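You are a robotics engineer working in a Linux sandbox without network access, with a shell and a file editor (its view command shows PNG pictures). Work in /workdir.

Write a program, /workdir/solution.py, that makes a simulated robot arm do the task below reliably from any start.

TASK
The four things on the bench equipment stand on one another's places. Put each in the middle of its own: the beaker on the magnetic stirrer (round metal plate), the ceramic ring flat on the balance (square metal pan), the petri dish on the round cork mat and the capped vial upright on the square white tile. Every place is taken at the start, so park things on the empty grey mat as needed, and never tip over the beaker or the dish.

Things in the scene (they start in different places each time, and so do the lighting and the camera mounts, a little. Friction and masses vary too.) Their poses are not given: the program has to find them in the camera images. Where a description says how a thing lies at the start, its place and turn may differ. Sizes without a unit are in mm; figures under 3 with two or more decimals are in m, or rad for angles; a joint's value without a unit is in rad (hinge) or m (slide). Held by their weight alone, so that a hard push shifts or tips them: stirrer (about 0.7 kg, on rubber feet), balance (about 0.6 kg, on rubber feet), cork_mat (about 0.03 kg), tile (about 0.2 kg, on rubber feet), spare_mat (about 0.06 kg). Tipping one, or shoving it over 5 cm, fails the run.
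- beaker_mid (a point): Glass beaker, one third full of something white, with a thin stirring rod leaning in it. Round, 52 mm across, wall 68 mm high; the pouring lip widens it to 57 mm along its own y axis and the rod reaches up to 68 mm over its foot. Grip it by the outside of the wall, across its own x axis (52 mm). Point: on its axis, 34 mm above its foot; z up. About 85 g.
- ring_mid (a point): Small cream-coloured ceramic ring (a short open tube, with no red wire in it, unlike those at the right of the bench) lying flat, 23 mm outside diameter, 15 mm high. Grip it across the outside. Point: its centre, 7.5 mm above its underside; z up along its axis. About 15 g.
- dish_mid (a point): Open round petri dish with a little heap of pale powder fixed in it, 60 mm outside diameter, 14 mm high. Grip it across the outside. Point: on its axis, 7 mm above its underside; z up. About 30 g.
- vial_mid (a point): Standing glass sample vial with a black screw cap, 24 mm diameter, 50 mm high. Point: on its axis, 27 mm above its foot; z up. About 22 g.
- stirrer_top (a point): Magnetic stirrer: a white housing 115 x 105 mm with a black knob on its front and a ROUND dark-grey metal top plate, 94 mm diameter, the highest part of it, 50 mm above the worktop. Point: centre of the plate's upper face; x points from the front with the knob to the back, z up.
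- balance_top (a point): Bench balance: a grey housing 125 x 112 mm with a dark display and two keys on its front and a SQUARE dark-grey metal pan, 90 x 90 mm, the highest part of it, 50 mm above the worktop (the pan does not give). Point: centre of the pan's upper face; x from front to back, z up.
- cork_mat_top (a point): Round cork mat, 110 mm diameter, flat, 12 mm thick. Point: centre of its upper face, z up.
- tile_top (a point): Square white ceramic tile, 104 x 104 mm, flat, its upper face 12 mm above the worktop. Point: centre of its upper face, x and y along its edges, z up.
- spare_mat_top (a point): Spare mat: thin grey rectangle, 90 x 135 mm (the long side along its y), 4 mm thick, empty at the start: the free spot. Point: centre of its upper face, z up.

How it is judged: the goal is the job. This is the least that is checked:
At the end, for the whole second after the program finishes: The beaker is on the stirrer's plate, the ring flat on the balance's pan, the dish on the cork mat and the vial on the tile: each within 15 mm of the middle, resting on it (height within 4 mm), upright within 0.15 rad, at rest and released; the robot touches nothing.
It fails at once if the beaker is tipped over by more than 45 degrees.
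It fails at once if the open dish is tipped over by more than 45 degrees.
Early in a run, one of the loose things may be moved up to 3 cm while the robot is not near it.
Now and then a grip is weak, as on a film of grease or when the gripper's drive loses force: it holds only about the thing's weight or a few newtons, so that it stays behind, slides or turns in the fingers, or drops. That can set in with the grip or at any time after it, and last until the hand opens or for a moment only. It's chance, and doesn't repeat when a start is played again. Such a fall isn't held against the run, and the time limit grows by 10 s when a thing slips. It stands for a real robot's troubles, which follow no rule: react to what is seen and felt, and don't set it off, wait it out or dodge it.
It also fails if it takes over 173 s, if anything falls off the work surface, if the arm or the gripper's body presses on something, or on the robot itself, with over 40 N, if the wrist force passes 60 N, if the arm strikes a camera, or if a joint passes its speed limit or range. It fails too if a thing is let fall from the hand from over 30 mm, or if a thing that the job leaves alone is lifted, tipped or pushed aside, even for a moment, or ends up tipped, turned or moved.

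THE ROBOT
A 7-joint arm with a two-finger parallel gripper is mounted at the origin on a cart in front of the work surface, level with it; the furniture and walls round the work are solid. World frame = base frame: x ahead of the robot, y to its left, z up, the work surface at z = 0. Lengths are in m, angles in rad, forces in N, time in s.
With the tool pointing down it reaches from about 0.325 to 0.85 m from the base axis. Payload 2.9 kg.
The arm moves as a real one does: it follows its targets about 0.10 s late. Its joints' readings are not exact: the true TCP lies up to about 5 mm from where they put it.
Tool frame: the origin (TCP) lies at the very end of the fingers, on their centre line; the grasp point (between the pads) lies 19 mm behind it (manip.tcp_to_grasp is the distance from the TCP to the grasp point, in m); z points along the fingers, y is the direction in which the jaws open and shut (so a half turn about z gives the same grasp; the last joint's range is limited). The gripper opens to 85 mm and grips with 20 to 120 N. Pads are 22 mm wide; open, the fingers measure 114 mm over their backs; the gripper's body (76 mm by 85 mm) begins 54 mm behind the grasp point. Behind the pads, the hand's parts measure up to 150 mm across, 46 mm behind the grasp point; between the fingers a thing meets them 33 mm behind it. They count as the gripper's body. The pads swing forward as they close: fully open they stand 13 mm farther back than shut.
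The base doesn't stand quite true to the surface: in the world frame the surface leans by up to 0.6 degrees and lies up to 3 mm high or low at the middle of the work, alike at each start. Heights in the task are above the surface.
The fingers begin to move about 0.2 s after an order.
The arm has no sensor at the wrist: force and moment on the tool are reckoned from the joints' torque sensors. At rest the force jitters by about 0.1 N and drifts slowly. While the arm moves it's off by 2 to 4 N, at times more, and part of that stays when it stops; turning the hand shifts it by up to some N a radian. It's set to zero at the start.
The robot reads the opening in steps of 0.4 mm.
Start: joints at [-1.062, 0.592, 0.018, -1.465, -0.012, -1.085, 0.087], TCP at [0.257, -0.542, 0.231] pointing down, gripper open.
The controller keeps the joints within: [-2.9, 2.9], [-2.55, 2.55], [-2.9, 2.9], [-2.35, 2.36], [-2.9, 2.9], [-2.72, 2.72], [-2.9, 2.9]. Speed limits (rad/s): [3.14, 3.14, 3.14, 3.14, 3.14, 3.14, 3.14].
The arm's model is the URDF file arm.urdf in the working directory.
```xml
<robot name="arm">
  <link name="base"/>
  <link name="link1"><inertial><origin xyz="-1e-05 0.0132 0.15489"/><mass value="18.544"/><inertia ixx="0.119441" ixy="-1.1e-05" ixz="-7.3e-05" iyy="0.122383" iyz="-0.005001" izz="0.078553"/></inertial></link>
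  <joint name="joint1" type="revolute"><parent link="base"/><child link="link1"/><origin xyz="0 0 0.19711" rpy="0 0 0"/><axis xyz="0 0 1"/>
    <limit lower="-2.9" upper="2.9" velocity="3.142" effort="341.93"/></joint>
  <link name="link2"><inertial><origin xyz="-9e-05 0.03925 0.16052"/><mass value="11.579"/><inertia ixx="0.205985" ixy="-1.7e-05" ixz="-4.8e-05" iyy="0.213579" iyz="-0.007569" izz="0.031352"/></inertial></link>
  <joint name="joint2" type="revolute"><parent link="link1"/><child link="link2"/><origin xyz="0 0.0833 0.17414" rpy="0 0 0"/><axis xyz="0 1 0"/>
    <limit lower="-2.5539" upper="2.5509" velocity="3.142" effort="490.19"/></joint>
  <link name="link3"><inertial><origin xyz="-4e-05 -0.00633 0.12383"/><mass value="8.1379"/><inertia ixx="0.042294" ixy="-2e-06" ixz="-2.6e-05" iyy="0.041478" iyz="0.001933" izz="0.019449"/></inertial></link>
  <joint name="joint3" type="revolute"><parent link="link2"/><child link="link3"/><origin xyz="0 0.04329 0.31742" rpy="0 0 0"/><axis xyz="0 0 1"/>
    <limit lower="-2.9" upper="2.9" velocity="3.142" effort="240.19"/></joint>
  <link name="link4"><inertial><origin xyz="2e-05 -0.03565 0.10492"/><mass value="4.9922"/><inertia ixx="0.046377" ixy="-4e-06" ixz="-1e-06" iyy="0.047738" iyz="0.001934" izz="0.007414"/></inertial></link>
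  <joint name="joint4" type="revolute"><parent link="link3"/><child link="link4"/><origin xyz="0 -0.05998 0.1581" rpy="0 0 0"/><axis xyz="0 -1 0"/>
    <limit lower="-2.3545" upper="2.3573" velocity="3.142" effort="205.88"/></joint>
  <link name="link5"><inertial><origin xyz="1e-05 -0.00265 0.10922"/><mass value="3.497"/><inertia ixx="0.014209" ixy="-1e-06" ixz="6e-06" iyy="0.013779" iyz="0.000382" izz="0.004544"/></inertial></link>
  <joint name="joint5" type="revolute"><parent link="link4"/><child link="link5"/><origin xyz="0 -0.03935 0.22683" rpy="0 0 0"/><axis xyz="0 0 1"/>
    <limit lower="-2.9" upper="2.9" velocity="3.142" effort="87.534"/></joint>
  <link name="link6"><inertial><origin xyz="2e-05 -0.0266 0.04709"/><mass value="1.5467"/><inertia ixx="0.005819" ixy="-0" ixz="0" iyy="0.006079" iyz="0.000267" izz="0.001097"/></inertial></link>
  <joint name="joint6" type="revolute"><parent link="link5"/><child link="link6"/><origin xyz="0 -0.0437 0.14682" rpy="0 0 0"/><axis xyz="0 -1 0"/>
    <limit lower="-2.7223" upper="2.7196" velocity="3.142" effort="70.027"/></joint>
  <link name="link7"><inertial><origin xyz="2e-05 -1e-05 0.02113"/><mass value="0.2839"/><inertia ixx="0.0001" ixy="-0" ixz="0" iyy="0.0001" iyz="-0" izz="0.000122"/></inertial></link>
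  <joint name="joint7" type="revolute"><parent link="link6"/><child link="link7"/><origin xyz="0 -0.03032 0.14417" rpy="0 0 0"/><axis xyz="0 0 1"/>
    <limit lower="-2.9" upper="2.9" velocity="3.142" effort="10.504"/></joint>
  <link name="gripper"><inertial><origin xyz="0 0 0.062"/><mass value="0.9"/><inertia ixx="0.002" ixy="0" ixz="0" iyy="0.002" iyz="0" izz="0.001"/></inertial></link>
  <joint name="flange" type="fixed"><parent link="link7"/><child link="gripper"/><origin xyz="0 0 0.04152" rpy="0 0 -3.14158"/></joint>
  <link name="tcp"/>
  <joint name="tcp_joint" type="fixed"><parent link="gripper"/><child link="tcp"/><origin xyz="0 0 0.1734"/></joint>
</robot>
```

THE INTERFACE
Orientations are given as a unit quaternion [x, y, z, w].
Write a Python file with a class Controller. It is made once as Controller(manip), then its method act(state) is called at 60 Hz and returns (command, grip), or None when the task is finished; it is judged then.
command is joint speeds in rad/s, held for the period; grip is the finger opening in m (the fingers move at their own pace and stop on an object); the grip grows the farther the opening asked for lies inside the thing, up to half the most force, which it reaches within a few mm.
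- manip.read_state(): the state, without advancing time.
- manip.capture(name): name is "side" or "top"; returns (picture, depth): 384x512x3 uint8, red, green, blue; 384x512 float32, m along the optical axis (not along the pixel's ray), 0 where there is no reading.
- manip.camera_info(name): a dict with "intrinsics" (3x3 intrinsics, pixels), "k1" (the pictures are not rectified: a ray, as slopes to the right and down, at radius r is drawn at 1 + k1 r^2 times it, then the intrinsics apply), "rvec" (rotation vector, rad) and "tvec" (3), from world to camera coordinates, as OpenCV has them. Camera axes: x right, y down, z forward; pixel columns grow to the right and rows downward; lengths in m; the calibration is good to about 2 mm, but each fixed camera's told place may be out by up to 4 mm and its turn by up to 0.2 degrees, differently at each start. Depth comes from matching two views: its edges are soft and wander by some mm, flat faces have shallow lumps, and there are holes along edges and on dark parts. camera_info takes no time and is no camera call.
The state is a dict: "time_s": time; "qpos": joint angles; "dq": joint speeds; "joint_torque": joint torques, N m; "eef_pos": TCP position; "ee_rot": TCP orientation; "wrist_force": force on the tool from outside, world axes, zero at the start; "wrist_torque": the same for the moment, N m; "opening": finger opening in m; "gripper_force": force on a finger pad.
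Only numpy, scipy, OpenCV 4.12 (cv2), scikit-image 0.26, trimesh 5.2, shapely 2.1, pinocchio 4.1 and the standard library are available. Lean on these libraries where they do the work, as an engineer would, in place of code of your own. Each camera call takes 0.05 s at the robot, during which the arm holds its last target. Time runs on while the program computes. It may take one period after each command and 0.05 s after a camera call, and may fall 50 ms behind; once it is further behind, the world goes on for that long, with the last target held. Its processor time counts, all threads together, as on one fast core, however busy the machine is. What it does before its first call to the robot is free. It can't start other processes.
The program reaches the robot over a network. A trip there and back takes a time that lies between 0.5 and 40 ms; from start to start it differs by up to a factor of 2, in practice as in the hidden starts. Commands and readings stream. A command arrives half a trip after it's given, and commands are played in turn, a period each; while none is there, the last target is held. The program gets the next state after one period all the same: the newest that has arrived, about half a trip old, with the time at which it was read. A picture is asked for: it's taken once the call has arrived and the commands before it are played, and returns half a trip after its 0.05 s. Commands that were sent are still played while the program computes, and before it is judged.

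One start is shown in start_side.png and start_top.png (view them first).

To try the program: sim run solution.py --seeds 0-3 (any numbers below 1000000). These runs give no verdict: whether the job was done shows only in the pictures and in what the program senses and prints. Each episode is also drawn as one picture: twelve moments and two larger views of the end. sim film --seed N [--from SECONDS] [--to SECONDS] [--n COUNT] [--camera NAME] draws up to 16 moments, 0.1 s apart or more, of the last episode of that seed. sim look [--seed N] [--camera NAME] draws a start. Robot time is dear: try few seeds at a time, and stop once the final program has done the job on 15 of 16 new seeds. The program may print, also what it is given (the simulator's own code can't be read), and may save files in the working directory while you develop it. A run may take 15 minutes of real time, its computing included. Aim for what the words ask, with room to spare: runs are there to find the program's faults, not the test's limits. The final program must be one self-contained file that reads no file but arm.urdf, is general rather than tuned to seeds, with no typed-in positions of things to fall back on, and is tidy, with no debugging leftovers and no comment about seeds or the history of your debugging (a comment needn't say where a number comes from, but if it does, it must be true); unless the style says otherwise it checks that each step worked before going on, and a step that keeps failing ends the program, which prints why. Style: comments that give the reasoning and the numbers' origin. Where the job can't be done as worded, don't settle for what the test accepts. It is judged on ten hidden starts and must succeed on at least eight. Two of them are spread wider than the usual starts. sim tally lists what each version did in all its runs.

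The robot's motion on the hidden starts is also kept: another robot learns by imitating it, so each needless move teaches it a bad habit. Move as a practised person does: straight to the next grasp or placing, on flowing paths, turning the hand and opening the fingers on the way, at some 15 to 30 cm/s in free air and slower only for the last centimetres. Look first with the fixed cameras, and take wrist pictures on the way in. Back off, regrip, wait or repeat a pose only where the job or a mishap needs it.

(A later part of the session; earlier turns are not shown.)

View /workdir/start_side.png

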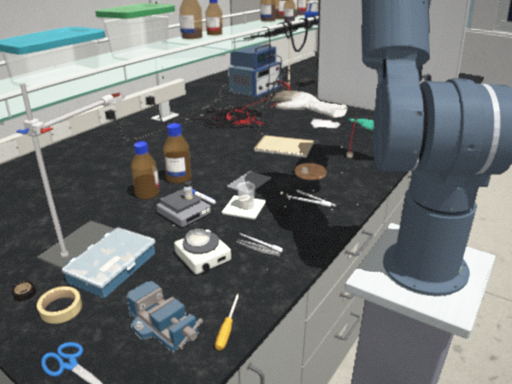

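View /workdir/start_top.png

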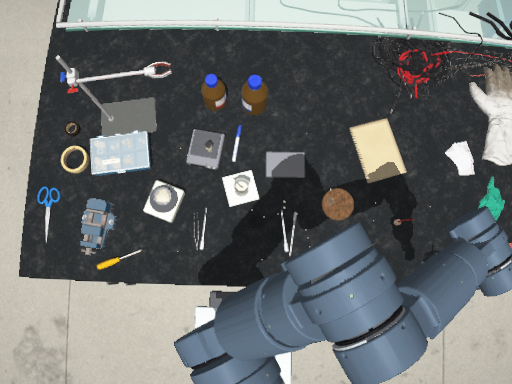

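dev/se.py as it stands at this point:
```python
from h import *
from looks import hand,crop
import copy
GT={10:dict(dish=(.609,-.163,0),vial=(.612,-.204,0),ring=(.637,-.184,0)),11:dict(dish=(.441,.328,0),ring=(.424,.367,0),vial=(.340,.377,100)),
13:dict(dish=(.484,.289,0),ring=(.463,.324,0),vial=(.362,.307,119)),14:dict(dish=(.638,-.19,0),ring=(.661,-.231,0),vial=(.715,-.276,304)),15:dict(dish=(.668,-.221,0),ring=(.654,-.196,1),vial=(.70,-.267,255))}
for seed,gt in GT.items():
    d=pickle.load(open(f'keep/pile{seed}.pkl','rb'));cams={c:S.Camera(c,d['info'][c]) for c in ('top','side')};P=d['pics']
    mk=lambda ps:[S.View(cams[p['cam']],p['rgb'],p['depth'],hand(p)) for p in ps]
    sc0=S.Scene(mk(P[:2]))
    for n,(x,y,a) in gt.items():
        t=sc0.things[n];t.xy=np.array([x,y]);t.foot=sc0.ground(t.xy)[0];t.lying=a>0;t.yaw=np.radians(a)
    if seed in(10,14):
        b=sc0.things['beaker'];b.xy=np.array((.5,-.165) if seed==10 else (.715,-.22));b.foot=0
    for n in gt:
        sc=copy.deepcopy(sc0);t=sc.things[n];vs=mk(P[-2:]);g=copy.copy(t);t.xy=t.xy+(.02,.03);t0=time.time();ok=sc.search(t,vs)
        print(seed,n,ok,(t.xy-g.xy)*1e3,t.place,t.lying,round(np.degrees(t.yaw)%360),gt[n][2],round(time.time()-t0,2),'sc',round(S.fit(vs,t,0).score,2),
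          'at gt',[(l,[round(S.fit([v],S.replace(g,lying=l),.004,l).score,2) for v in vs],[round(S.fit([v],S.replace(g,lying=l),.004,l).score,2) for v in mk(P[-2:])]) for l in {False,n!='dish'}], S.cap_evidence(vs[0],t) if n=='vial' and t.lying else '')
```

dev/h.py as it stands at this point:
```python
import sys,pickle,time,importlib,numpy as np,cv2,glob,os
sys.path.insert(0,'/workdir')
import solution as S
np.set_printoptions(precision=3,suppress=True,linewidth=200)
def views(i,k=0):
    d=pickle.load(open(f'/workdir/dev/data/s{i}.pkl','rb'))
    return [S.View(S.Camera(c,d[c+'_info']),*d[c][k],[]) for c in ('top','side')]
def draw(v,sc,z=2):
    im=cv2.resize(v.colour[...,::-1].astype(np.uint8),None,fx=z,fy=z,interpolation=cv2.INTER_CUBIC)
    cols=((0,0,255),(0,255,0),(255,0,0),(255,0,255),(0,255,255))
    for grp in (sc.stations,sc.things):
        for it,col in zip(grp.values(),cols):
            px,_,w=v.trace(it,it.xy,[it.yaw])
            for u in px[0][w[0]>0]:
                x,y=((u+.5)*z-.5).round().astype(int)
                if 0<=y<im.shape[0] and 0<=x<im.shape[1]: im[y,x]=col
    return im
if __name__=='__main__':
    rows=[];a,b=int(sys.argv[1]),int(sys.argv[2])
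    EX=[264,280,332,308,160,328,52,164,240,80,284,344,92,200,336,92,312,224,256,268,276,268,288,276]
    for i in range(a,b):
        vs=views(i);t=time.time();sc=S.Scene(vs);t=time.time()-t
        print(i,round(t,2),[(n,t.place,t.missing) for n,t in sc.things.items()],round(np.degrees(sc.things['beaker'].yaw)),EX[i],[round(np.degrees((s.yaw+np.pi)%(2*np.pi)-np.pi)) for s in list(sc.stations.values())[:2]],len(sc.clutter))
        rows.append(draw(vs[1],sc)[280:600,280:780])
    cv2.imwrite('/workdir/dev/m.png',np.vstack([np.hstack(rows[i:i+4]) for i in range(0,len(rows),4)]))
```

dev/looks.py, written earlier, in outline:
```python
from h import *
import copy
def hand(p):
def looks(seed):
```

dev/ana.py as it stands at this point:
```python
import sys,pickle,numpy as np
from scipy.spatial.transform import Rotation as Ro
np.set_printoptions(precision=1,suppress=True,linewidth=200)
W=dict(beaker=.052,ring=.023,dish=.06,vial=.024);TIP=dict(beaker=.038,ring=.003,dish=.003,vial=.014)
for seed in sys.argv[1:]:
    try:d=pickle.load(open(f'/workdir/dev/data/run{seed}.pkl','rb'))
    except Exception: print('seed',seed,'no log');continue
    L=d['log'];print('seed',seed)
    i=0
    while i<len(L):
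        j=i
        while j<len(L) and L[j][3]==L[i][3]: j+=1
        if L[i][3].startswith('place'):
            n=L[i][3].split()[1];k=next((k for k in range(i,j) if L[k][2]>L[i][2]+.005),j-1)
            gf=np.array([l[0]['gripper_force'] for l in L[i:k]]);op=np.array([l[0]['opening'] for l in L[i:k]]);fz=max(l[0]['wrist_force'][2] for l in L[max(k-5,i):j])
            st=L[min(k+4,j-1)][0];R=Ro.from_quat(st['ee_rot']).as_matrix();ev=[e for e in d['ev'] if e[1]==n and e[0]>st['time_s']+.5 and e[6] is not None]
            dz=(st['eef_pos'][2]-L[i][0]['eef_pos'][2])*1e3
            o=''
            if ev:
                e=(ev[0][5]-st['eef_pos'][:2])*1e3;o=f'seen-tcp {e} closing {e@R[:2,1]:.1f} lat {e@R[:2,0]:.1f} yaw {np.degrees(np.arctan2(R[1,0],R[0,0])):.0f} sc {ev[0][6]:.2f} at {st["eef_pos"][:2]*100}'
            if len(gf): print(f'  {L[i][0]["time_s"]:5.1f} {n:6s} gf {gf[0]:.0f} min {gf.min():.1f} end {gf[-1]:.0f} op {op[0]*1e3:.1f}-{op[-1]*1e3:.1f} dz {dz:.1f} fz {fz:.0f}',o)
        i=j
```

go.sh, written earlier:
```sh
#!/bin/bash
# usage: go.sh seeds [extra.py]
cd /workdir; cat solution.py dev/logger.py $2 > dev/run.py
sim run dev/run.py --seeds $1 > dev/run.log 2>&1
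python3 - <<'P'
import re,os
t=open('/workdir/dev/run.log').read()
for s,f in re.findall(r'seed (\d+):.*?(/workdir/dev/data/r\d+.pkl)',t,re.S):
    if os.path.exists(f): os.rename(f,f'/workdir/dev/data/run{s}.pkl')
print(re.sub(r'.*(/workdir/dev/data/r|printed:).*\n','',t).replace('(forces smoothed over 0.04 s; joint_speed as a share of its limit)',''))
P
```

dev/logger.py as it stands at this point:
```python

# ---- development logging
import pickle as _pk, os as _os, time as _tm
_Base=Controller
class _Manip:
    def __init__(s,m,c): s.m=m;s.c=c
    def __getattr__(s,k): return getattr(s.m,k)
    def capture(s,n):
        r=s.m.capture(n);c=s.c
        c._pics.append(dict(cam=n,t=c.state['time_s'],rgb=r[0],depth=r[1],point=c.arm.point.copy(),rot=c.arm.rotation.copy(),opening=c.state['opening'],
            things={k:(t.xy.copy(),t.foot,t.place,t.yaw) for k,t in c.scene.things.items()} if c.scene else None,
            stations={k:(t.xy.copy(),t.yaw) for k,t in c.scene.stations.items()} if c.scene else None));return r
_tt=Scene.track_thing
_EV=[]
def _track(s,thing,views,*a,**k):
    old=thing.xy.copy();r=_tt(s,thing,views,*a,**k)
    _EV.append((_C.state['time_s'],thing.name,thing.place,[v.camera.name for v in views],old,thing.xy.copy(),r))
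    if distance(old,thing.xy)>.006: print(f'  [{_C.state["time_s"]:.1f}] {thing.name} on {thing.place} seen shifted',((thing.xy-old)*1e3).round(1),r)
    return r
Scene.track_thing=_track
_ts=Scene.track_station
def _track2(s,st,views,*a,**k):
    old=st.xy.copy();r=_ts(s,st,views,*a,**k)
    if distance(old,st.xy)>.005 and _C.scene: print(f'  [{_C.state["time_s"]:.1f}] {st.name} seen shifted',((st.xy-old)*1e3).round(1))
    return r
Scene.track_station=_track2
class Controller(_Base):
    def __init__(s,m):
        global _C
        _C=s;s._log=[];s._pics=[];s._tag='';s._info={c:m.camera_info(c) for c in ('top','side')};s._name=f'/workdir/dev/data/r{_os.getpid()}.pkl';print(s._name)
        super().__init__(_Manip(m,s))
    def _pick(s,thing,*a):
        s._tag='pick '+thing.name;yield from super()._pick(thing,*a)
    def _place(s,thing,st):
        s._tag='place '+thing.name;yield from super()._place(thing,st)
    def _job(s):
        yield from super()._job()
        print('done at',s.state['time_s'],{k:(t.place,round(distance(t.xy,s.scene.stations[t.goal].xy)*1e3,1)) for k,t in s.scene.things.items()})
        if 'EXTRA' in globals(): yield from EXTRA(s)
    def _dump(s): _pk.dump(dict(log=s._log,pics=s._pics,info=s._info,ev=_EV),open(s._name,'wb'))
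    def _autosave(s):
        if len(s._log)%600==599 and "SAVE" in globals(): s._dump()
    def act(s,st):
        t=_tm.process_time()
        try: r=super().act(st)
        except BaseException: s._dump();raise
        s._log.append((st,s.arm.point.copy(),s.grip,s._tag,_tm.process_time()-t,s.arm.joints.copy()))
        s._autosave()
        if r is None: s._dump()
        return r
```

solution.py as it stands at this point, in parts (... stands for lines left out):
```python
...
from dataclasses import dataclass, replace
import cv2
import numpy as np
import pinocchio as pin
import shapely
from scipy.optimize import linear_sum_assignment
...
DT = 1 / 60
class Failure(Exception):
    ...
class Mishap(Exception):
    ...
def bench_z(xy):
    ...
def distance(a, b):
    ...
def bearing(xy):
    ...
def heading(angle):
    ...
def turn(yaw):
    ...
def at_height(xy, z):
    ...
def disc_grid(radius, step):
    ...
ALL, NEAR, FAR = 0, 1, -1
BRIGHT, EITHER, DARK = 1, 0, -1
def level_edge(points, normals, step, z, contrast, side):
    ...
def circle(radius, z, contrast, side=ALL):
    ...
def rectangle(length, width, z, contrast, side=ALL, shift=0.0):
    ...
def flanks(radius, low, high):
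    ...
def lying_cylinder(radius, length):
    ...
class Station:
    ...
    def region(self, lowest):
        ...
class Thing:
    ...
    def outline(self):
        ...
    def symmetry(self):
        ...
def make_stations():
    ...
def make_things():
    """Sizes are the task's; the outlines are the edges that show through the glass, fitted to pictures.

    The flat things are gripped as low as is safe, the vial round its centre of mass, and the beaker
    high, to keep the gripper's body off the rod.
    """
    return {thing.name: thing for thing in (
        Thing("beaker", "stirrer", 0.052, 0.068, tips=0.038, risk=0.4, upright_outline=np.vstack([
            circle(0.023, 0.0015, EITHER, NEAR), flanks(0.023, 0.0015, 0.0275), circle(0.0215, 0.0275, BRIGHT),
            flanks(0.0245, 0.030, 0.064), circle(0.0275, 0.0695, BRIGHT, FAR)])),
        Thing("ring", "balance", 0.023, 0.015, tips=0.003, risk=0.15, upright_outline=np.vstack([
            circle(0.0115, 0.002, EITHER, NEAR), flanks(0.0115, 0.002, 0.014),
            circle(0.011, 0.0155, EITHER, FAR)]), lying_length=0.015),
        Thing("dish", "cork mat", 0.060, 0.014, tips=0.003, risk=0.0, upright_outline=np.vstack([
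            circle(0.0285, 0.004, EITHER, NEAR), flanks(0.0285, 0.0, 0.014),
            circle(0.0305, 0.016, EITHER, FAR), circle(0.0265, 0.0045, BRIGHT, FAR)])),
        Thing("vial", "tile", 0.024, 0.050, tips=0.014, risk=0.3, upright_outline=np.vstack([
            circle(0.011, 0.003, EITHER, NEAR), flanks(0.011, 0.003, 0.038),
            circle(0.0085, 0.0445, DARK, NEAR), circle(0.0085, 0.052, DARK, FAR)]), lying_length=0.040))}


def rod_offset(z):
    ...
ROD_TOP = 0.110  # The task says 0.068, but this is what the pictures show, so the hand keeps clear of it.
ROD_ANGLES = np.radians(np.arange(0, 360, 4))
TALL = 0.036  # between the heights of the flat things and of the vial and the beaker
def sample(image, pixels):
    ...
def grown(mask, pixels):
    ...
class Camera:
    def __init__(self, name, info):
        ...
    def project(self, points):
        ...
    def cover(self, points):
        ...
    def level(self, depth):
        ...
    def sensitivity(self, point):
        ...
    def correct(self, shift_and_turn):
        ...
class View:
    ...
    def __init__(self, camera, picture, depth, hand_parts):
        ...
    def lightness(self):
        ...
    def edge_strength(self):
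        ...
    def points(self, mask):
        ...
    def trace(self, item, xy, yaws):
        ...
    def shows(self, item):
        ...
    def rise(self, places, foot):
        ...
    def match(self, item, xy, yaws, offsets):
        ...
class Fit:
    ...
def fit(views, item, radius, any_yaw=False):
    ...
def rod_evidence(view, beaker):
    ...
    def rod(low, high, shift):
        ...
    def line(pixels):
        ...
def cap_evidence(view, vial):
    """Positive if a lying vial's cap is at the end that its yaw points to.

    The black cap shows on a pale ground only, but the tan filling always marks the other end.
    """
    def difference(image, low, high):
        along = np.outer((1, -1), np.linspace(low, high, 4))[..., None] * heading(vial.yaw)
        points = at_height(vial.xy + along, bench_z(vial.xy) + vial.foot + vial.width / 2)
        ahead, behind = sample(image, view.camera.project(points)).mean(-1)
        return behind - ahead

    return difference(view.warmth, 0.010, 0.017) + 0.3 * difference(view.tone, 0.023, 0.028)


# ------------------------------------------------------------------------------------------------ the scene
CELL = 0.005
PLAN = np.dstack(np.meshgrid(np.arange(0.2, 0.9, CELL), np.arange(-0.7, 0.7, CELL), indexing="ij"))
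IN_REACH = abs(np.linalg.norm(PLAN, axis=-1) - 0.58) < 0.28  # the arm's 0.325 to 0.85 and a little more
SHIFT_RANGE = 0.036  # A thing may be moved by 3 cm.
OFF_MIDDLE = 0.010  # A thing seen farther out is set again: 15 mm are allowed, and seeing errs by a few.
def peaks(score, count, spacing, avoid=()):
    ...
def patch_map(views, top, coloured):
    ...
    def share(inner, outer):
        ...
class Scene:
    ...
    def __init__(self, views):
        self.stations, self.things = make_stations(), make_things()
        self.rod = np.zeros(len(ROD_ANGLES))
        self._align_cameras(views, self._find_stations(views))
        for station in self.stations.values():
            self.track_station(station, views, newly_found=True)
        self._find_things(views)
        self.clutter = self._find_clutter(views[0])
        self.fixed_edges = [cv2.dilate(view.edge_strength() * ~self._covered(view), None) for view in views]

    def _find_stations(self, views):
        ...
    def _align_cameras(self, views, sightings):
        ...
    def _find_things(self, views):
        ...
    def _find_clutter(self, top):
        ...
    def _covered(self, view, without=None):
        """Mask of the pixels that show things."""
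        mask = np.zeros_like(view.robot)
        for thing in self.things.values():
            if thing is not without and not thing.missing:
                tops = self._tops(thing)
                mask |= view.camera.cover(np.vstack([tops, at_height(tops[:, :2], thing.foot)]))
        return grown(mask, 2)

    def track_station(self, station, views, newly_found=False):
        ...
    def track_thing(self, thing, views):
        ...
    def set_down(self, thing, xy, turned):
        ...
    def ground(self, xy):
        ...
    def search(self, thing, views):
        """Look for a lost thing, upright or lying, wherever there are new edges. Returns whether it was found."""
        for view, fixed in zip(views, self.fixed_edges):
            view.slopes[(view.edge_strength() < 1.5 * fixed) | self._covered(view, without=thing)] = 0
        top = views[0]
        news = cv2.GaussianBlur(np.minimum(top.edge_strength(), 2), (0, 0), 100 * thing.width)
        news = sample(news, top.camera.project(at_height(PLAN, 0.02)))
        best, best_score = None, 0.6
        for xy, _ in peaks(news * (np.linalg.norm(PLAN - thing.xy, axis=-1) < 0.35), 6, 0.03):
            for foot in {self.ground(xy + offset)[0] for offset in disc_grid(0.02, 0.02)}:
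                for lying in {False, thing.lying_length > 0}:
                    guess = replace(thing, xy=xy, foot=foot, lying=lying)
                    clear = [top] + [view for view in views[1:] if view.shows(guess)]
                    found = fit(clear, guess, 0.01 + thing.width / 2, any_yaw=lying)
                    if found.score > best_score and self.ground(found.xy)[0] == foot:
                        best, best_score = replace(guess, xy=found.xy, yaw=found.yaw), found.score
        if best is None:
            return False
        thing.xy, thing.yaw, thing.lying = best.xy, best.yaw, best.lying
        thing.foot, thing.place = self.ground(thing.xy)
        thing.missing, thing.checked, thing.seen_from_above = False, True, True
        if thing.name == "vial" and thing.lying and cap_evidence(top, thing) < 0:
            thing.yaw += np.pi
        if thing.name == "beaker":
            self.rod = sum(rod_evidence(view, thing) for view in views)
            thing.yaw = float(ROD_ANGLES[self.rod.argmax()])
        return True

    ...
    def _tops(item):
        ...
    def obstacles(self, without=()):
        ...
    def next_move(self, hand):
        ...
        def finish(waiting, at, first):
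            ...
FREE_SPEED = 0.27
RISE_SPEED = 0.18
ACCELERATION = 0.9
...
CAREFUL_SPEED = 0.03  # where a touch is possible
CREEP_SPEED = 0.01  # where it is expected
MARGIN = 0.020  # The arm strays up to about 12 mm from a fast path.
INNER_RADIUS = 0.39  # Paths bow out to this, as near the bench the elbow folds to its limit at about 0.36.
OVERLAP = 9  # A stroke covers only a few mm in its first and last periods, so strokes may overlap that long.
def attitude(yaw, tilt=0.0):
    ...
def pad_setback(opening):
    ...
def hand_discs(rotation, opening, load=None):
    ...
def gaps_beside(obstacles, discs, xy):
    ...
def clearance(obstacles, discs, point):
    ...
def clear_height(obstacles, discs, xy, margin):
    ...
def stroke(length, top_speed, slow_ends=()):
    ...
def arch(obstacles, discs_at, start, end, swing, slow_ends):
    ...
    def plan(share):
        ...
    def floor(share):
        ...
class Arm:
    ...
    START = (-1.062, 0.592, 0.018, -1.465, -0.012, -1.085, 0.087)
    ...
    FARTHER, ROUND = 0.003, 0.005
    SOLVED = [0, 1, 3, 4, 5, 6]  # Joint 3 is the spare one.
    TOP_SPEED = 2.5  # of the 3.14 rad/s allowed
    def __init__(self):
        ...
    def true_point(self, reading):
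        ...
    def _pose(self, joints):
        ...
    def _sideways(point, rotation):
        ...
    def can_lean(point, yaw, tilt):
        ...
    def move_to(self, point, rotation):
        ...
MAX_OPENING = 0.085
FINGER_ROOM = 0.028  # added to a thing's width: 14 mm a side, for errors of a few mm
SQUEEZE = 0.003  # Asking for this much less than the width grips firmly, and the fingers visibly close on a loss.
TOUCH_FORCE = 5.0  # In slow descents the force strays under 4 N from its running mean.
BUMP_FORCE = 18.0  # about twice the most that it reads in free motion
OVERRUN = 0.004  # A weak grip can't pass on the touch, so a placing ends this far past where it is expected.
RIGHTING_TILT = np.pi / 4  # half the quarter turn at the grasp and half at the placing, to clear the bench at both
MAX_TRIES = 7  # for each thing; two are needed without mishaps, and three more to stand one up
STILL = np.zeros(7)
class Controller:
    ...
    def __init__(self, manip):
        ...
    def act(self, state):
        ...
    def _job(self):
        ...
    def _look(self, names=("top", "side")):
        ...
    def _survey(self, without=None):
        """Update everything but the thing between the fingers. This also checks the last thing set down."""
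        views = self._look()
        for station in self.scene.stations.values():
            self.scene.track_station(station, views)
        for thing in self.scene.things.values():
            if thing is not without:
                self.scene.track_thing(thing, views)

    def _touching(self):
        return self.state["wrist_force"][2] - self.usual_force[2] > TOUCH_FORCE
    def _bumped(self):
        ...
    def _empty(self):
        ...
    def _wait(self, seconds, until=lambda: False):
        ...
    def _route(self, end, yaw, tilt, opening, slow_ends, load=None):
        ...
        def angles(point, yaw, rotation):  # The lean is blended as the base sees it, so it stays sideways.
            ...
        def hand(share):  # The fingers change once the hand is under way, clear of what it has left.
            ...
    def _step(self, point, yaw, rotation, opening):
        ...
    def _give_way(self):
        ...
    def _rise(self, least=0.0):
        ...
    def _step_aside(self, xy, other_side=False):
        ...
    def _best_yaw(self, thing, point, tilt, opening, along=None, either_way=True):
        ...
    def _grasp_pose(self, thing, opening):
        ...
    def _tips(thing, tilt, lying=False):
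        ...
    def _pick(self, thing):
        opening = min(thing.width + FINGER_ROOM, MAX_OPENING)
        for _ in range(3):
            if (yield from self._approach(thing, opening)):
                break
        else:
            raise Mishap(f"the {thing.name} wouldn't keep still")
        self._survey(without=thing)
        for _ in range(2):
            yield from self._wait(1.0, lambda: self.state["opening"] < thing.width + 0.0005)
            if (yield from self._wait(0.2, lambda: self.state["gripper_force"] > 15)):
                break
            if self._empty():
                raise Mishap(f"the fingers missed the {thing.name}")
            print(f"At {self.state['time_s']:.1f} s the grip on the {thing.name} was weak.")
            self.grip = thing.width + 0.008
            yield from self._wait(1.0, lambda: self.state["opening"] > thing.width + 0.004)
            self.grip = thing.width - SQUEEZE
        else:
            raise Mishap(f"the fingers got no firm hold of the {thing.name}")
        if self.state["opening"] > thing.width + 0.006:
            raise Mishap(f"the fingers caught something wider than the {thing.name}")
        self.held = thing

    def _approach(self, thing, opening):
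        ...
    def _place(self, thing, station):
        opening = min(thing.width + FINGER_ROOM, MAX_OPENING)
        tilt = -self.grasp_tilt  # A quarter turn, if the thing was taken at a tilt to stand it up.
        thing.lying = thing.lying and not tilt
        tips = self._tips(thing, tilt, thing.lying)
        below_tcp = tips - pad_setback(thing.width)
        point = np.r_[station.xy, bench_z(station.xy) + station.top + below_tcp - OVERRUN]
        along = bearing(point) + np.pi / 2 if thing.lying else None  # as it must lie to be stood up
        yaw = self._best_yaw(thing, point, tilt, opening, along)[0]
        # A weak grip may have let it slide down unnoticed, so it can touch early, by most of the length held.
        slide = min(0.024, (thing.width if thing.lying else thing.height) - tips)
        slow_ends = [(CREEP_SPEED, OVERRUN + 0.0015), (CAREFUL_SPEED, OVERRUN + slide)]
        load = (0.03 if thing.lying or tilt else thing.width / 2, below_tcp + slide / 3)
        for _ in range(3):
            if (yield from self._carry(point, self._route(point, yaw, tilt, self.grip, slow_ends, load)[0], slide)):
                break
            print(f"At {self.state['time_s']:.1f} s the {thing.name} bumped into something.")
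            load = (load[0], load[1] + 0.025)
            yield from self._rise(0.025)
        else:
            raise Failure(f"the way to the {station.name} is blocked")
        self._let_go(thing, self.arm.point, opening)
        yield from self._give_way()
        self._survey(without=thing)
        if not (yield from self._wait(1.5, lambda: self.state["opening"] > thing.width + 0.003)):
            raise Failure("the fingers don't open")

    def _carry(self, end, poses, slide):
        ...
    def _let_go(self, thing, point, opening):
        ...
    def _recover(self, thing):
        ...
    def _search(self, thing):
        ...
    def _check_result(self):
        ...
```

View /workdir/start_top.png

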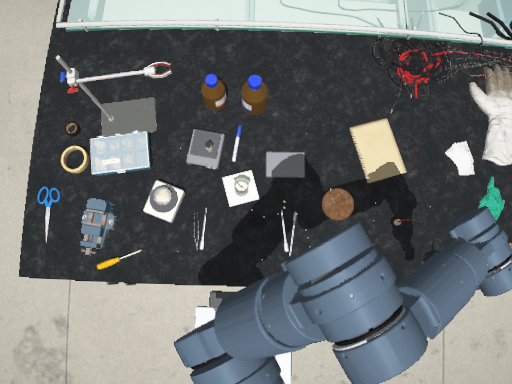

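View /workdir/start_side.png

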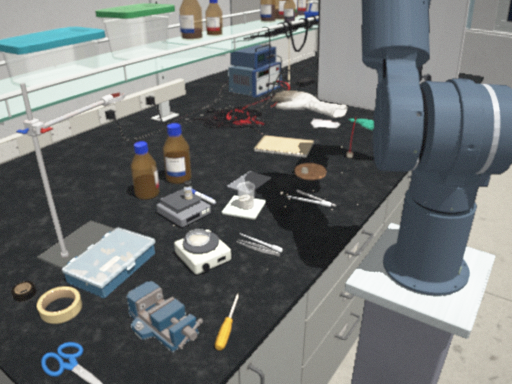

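```bash
cd /workdir && python3 - <<'E'
s=open('solution.py').read()
def rep(a,b,n=1):
    global s
    assert s.count(a)==n,(a,s.count(a))
    s=s.replace(a,b)
rep('''        self.fixed_edges = [cv2.dilate(view.edge_strength() * ~self._covered(view), None) for view in views]
''','''        self.fixed_edges = np.full(views[0].tone.shape, np.nan)
        self.learn_edges(views[0])
''')
rep('''        return grown(mask, 2)

''','''        return mask

    def learn_edges(self, top):
        """Note the edges of what was hidden until now, so that clutter is never taken for a lost thing."""
        unveiled = np.isnan(self.fixed_edges) & ~grown(top.robot | self._covered(top), 3)
        self.fixed_edges[unveiled] = cv2.dilate(top.edge_strength(), None)[unveiled]

''')
a=s.index("        for view, fixed in zip(views, self.fixed_edges):");b=s.index("        if best is None:\n            return False")
s=s[:a]+'''        top = views[0]
        new = (top.edge_strength() > 1.5 * np.nan_to_num(self.fixed_edges)) & ~self._covered(top, without=thing)
        news = cv2.GaussianBlur(np.minimum(top.edge_strength(), 2) * new, (0, 0), 150 * thing.width)
        news = sample(news, top.camera.project(at_height(PLAN, 0.02)))
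        best, best_score = None, 0.6
        for xy, _ in peaks(news * (np.linalg.norm(PLAN - thing.xy, axis=-1) < 0.35), 8, 0.025):
            for foot in {self.ground(xy + offset)[0] for offset in disc_grid(0.02, 0.02)}:
                for lying in {False, thing.lying_length > 0}:
                    guess = replace(thing, xy=xy, foot=foot, lying=lying)
                    clear = [top] + [view for view in views[1:] if view.shows(guess)]
                    found = fit(clear, guess, 0.6 * thing.width, any_yaw=lying)
                    pixels, _, weights = top.trace(guess, found.xy, [found.yaw])
                    newness = min(1.0, 2 * (weights * sample(new.astype(np.float32), pixels)).sum())
                    # A ring looks much the same either way up, but it seldom lands on its side.
                    score = found.score * newness * (0.85 if lying else 1.0)
                    if score > best_score and self.ground(found.xy)[0] == foot:
                        best, best_score = replace(guess, xy=found.xy, yaw=found.yaw), score
'''+s[b:]
open('solution.py','w').write(s)
E
cd dev; python3 se.py
```

```text
10 dish True [ 3.6 -4. ] spare mat False 0 0 0.16 sc 1.06 at gt [(False, [1.27, 1.01], [1.27, 1.01])] 
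10 vial True [ 1.4 -1. ] spare mat False 0 0 0.33 sc 1.08 at gt [(False, [1.5, 0.73], [1.5, 0.73]), (True, [0.87, 1.14], [0.87, 1.14])] 
10 ring True [-176.7    5. ] None True 157 0 0.26 sc 0.91 at gt [(False, [0.79, 0.64], [0.79, 0.64]), (True, [1.17, 1.42], [1.17, 1.42])] 
11 dish True [0.4 0.4] spare mat False 0 0 0.16 sc 1.23 at gt [(False, [1.61, 1.21], [1.61, 1.21])] 
11 ring True [1.6 0.4] spare mat False 0 0 0.28 sc 1.34 at gt [(False, [1.5, 1.53], [1.5, 1.53]), (True, [1.35, 1.17], [1.35, 1.17])] 
11 vial True [ 1.6 -1.2] None True 96 100 0.3 sc 1.79 at gt [(False, [0.88, 0.73], [0.88, 0.73]), (True, [2.06, 1.72], [2.06, 1.72])] 0.6178317
13 dish True [ 1.9 -0.3] spare mat False 0 0 0.17 sc 1.03 at gt [(False, [0.82, 1.27], [0.82, 1.27])] 
13 ring True [-0.4  1.4] spare mat False 0 0 0.26 sc 1.31 at gt [(False, [1.3, 1.34], [1.3, 1.34]), (True, [1.06, 0.97], [1.06, 0.97])] 
13 vial True [0.8 0.1] None True 116 119 0.23 sc 1.98 at gt [(False, [0.47, 0.39], [0.47, 0.39]), (True, [2.26, 1.77], [2.26, 1.77])] 0.058613002
14 dish True [ 0.5 -2.3] spare mat False 0 0 0.18 sc 1.19 at gt [(False, [1.29, 1.13], [1.29, 1.13])] 
14 ring True [90.5 39.6] None True 145 0 0.31 sc 0.78 at gt [(False, [1.47, 1.11], [1.47, 1.11]), (True, [1.28, 1.32], [1.28, 1.32])] 
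14 vial True [-0.4  1.4] None True 307 304 0.28 sc 1.49 at gt [(False, [0.73, 0.3], [0.73, 0.3]), (True, [2.25, 0.83], [2.25, 0.83])] 0.55876255
15 dish True [-2.7  8.3] spare mat False 0 0 0.15 sc 0.85 at gt [(False, [0.97, 0.78], [0.97, 0.78])] 
15 ring True [-1.6  4.6] spare mat False 1 1 0.32 sc 1.09 at gt [(False, [1.3, 0.96], [1.3, 0.96]), (True, [1.04, 0.81], [1.04, 0.81])] 
15 vial True [3.4 2.3] spare mat True 267 255 0.44 sc 1.45 at gt [(False, [0.19, 0.03], [0.19, 0.03]), (True, [1.71, 1.75], [1.71, 1.75])] 2.2502713
```

```bash
cd /workdir/dev && cat > se1.py <<'E'
from h import *
from looks import hand,crop
np.set_printoptions(precision=1)
r=[]
for seed,(x,y,a) in {11:(.3416,.3758,98),13:(.3628,.307,117),14:(.7146,-.275,306),15:(.7034,-.2647,260)}.items():
    d=pickle.load(open(f'keep/pile{seed}.pkl','rb'));cams={c:S.Camera(c,d['info'][c]) for c in ('top','side')};P=d['pics']
    mk=lambda ps:[S.View(cams[p['cam']],p['rgb'],p['depth'],hand(p)) for p in ps]
    sc=S.Scene(mk(P[:2]));vs=mk(P[-2:]);c=[]
    for v in vs:
        pts=S.at_height(np.array([x,y])+np.arange(-.03,.0301,.003)[:,None]*S.heading(np.radians(a)),.012)
        px=v.camera.project(pts)[None];print(seed,v.camera.name,'w',S.sample(v.warmth,px)[0]);print('       t',S.sample(v.tone,px)[0].round().astype(int))
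        c.append(crop(v,np.array([x,y]),.012,18,10))
    r.append(np.vstack(c))
cv2.imwrite('m.png',np.hstack(r))
E
python3 se1.py
```

View /workdir/dev/m.png

```text
11 top w [-0.1 -0.   0.1  0.5  1.   1.1  1.   0.8  0.4  0.1  0.   0.   0.  -0.  -0.1 -0.1 -0.1 -0.   0.   0.   0.1]
       t [ 7  7  8 10 12 14 15 15 15 16 16 16 15 15 14 14 13 12 10  8  8]
11 side w [0.5 1.  1.2 1.  0.6 0.4 0.3 0.5 1.  1.3 1.4 1.4 1.3 1.  0.6 0.2 0.2 0.2 0.3 0.3 0.3]
       t [10 12 13 14 14 14 14 14 14 14 14 14 14 14 12 10  8  8  9  8  8]
13 top w [-0.2 -0.2 -0.   0.3  0.6  0.7  0.8  0.8  0.8  0.8  0.8  0.5  0.1 -0.  -0.1 -0.1 -0.1 -0.   0.   0.1  0.2]
       t [ 8  8  8 10 13 14 15 15 15 15 15 15 15 15 15 15 15 13 11  9  9]
13 side w [0.3 0.5 0.6 0.7 0.7 0.7 0.7 0.7 0.7 0.7 0.7 0.7 0.7 0.9 0.9 0.7 0.4 0.3 0.2 0.2 0.1]
       t [12 14 15 15 15 15 15 15 15 15 15 15 15 15 14 12 10  9  8  8  7]
14 top w [0.3 0.2 0.2 0.6 1.  1.1 1.  1.  1.  1.  1.  0.9 0.6 0.2 0.1 0.1 0.2 0.2 0.2 0.1 0.1]
       t [12 10  9 10 12 14 15 15 15 15 15 15 15 15 15 15 14 13 11  9  8]
14 side w [0.6 0.6 0.6 0.6 0.6 0.6 0.6 0.6 0.6 0.5 0.5 0.5 0.5 0.4 0.4 0.4 0.4 0.4 0.4 0.4 0.4]
       t [15 15 15 15 15 15 15 15 15 15 15 15 15 15 15 15 15 15 15 15 15]
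15 top w [-0.1 -0.1 -0.1 -0.   0.4  1.   1.2  0.9  0.3  0.   0.   0.   0.  -0.  -0.1 -0.1 -0.   0.   0.4  0.6  0.6]
       t [13 13 13 12 13 14 14 15 15 16 16 16 15 15 15 15 14 13 10  9  9]
15 side w [0.1 0.2 0.4 0.7 0.9 1.1 1.3 1.3 1.2 1.  0.8 0.5 0.3 0.2 0.1 0.1 0.1 0.1 0.1 0.1 0. ]
       t [11 12 12 13 13 13 13 14 14 15 15 15 15 15 15 15 15 14 13 13 12]
```

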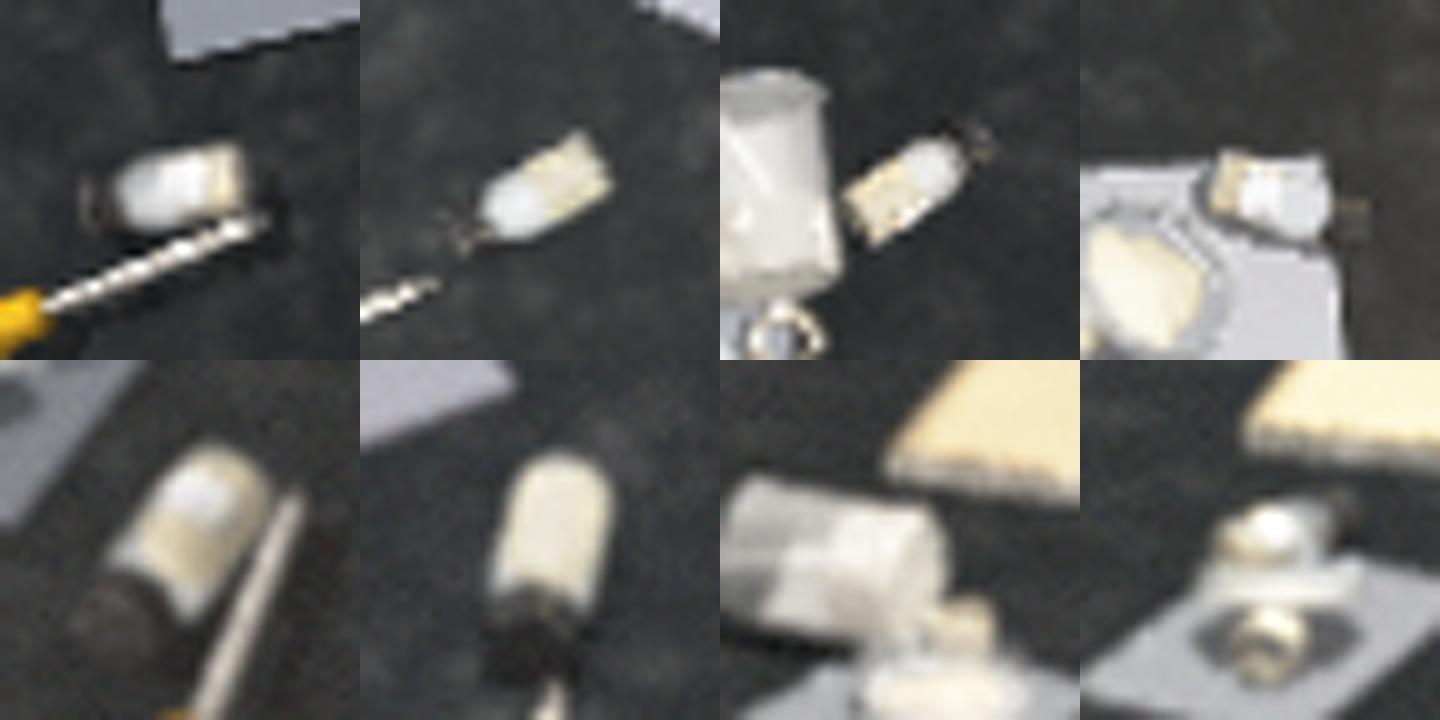

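```bash
cd /workdir && python3 - <<'E'
s=open('solution.py').read()
def rep(a,b,n=1):
    global s
    assert s.count(a)==n,(a,s.count(a))
    s=s.replace(a,b)
rep("0.3 * difference(view.tone, 0.023, 0.028)","0.15 * difference(view.tone, 0.025, 0.029)")
rep("lying_length=0.040","lying_length=0.042")
rep('''                self.scene.track_thing(thing, views)

    def _touching''','''                self.scene.track_thing(thing, views)
        return views

    def _touching''')
rep('''        self._survey(without=thing)
        for _ in range(2):''','''        self.scene.learn_edges(self._survey(without=thing)[0])
        for _ in range(2):''')
rep('''            self._survey(without=thing)
            if self.scene.search(thing, self._look()):''','''            if self.scene.search(thing, self._survey(without=thing)):''')
open('solution.py','w').write(s)
s=open('dev/logger.py').read()
rep("old=thing.xy.copy();r=_tt(s,thing,views,*a,**k)","old=thing.xy.copy();was=thing.checked;thing.checked=False;_tt(s,thing,views,*a,**k);r=1. if thing.checked else None;thing.checked|=was\n    if thing.missing: print(f'  [{_C.state[\"time_s\"]:.1f}]',thing.name,'missing')")
s+='''
_se=Scene.search
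def _search(s,t,v):
    r=_se(s,t,v);print(f'  [{_C.state["time_s"]:.1f}] search',t.name,r,t.xy.round(3),t.place,'lying' if t.lying else '',round(np.degrees(t.yaw)));return r
Scene.search=_search
'''
open('dev/logger.py','w').write(s)
E
cd dev; python3 se.py | grep vial | cut -c1-60,130-; cd ..; dev/go.sh 24-25; python3 dev/ana.py 24 25
```

```text
10 vial True [ 1.4 -1. ] spare mat False 0 0 0.33 sc 1.08 at5])] 
11 vial True [ 2.4 -1.6] None True 99 100 0.3 sc 1.76 at gt )] 0.83493847
13 vial True [-0.4 -0.1] None True 119 119 0.22 sc 1.98 at g.79])] 0.4926217
14 vial True [-0.4  0.6] None True 305 304 0.27 sc 1.49 at g1])] 1.0488367
15 vial True [2.9 2.7] spare mat True 269 255 0.39 sc 1.37 a, 1.75])] 1.865346
seed 24: ran (35.24 s, 0.75 s of it while the program computed)
  peaks : {'wrist_N': 19.8, 'joint_speed': 0.26}
    done at 33.6917 {'beaker': ('stirrer', 3.1), 'ring': ('balance', 2.4), 'dish': ('cork mat', 1.5), 'vial': ('tile', 0.6)}
seed 25: ran (34.68 s, 0.72 s of it while the program computed)
  peaks : {'wrist_N': 14.02, 'joint_speed': 0.34}
    done at 33.125 {'beaker': ('stirrer', 1.9), 'ring': ('balance', 0.5), 'dish': ('cork mat', 3.0), 'vial': ('tile', 1.6)}
seed 24 drawn, picture: /workdir/pics/film_44_24.png
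seed 25 drawn, picture: /workdir/pics/film_44_25.png
2 run

seed 24
    4.7 dish   gf 18 min 18.3 end 31 op 58.1-57.7 dz -46.3 fz 21 seen-tcp [5.8 0.8] closing -5.6 lat 1.8 yaw -65 sc 1.00 at [44.4 -0.1]
   10.0 beaker gf 48 min 48.0 end 60 op 50.5-50.1 dz 39.7 fz 15 seen-tcp [1.3 6.1] closing -4.5 lat -4.3 yaw -56 sc 1.00 at [59.8  6.7]
   16.6 vial   gf 43 min 43.4 end 59 op 23.0-22.6 dz -38.6 fz 12 seen-tcp [4.  0.3] closing -3.5 lat 2.0 yaw -56 sc 1.00 at [ 37.6 -33.7]
   23.7 ring   gf 30 min 5.1 end 6 op 20.7-22.2 dz 33.1 fz 10 seen-tcp [4.8 1. ] closing -4.5 lat 1.9 yaw -56 sc 1.00 at [ 57.7 -20.6]
   30.2 dish   gf 20 min 20.1 end 29 op 58.1-57.7 dz 9.1 fz 12 seen-tcp [1.1 2.6] closing -2.3 lat -1.6 yaw -56 sc 1.00 at [52.8 31.8]
seed 25
    5.2 vial   gf 59 min 58.6 end 59 op 22.6-22.6 dz -47.7 fz 14 seen-tcp [ 3.5 -1.4] closing -2.5 lat 2.8 yaw -65 sc 1.00 at [ 51.9 -26.5]
   12.0 ring   gf 26 min 26.2 end 30 op 20.7-20.7 dz 38.6 fz 13 seen-tcp [1.2 1.4] closing -1.7 lat -0.7 yaw -65 sc 1.00 at [41.2 27. ]
   16.9 dish   gf 30 min 30.0 end 36 op 58.1-57.7 dz -38.6 fz 16 seen-tcp [2.2 0.8] closing -2.3 lat 0.2 yaw -65 sc 1.00 at [50.6  3.6]
   22.3 beaker gf 55 min 54.8 end 62 op 50.5-50.1 dz 40.0 fz 14 seen-tcp [1.5 4.1] closing -4.3 lat 0.0 yaw -20 sc 1.00 at [61.  17.1]
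   30.0 vial   gf 59 min 58.6 end 59 op 22.6-22.6 dz 7.8 fz 13 seen-tcp [ 4.2 -1.3] closing -0.2 lat 4.4 yaw -20 sc 1.00 at [ 40. -35.]
```

View /workdir/pics/film_44_24.png

```bash
cd /workdir; python3 dev/pl.py 24 | tail -3
```

View /workdir/dev/m.png

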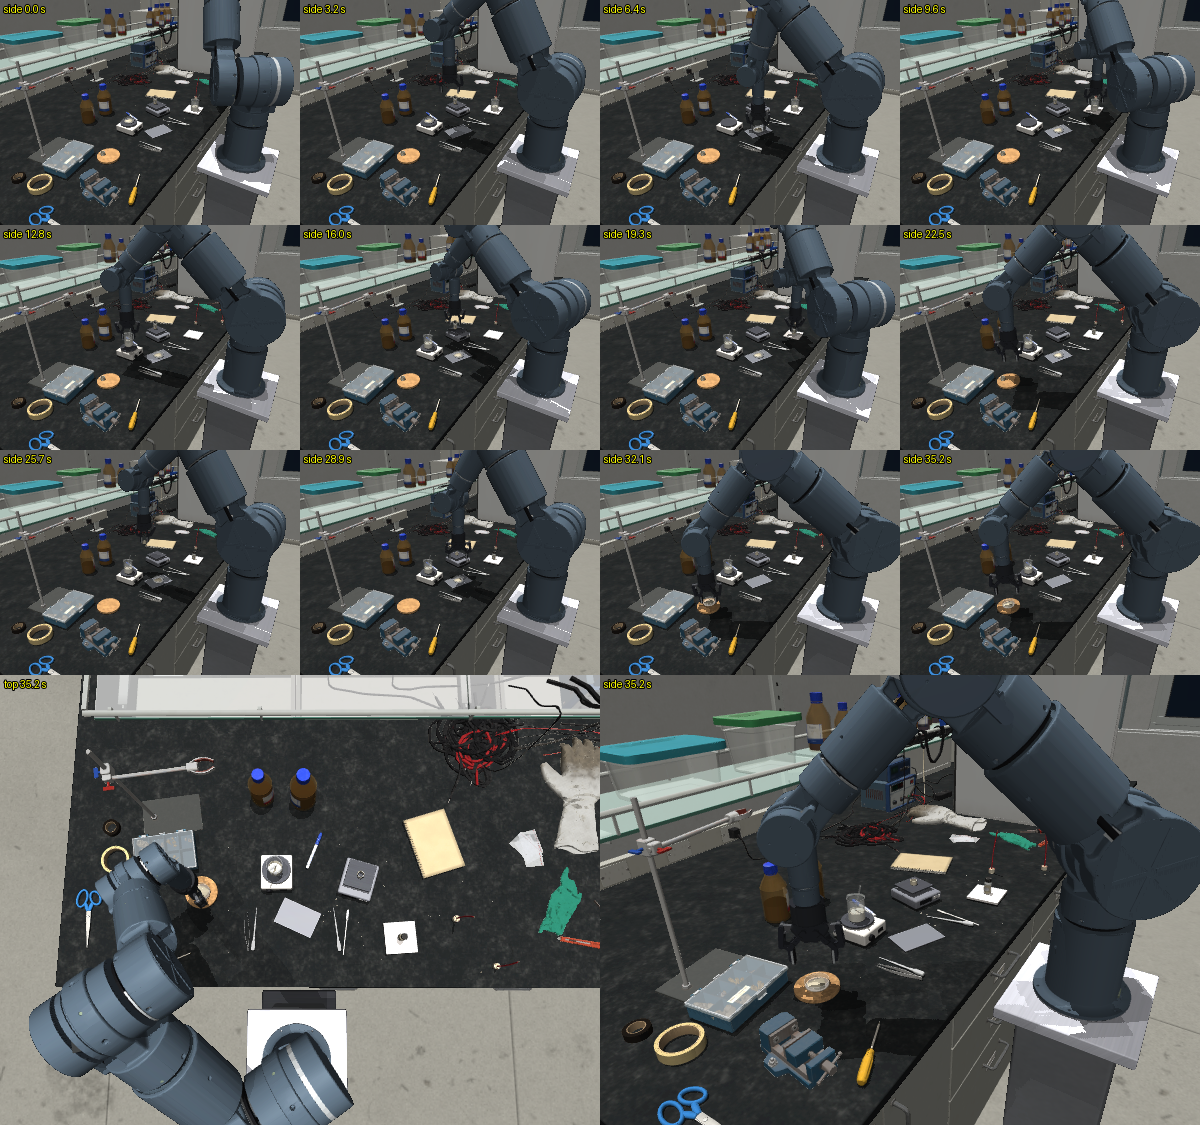

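```text
33.7 dish cork mat ['top', 'side'] [ 0.  -1.5] 1.0
33.7 vial tile ['top', 'side'] [0. 0.] 1.0
[  1.2   1.3   1.4   1.7   6.3   8.9  11.   11.2  12.   12.7  13.3  13.4  13.5  16.   16.   16.2  16.6  18.1  63.3  64.2  67.1  68.1  69.   73.2  73.6  74.1  74.9  84.6  85.6 626.8]
```

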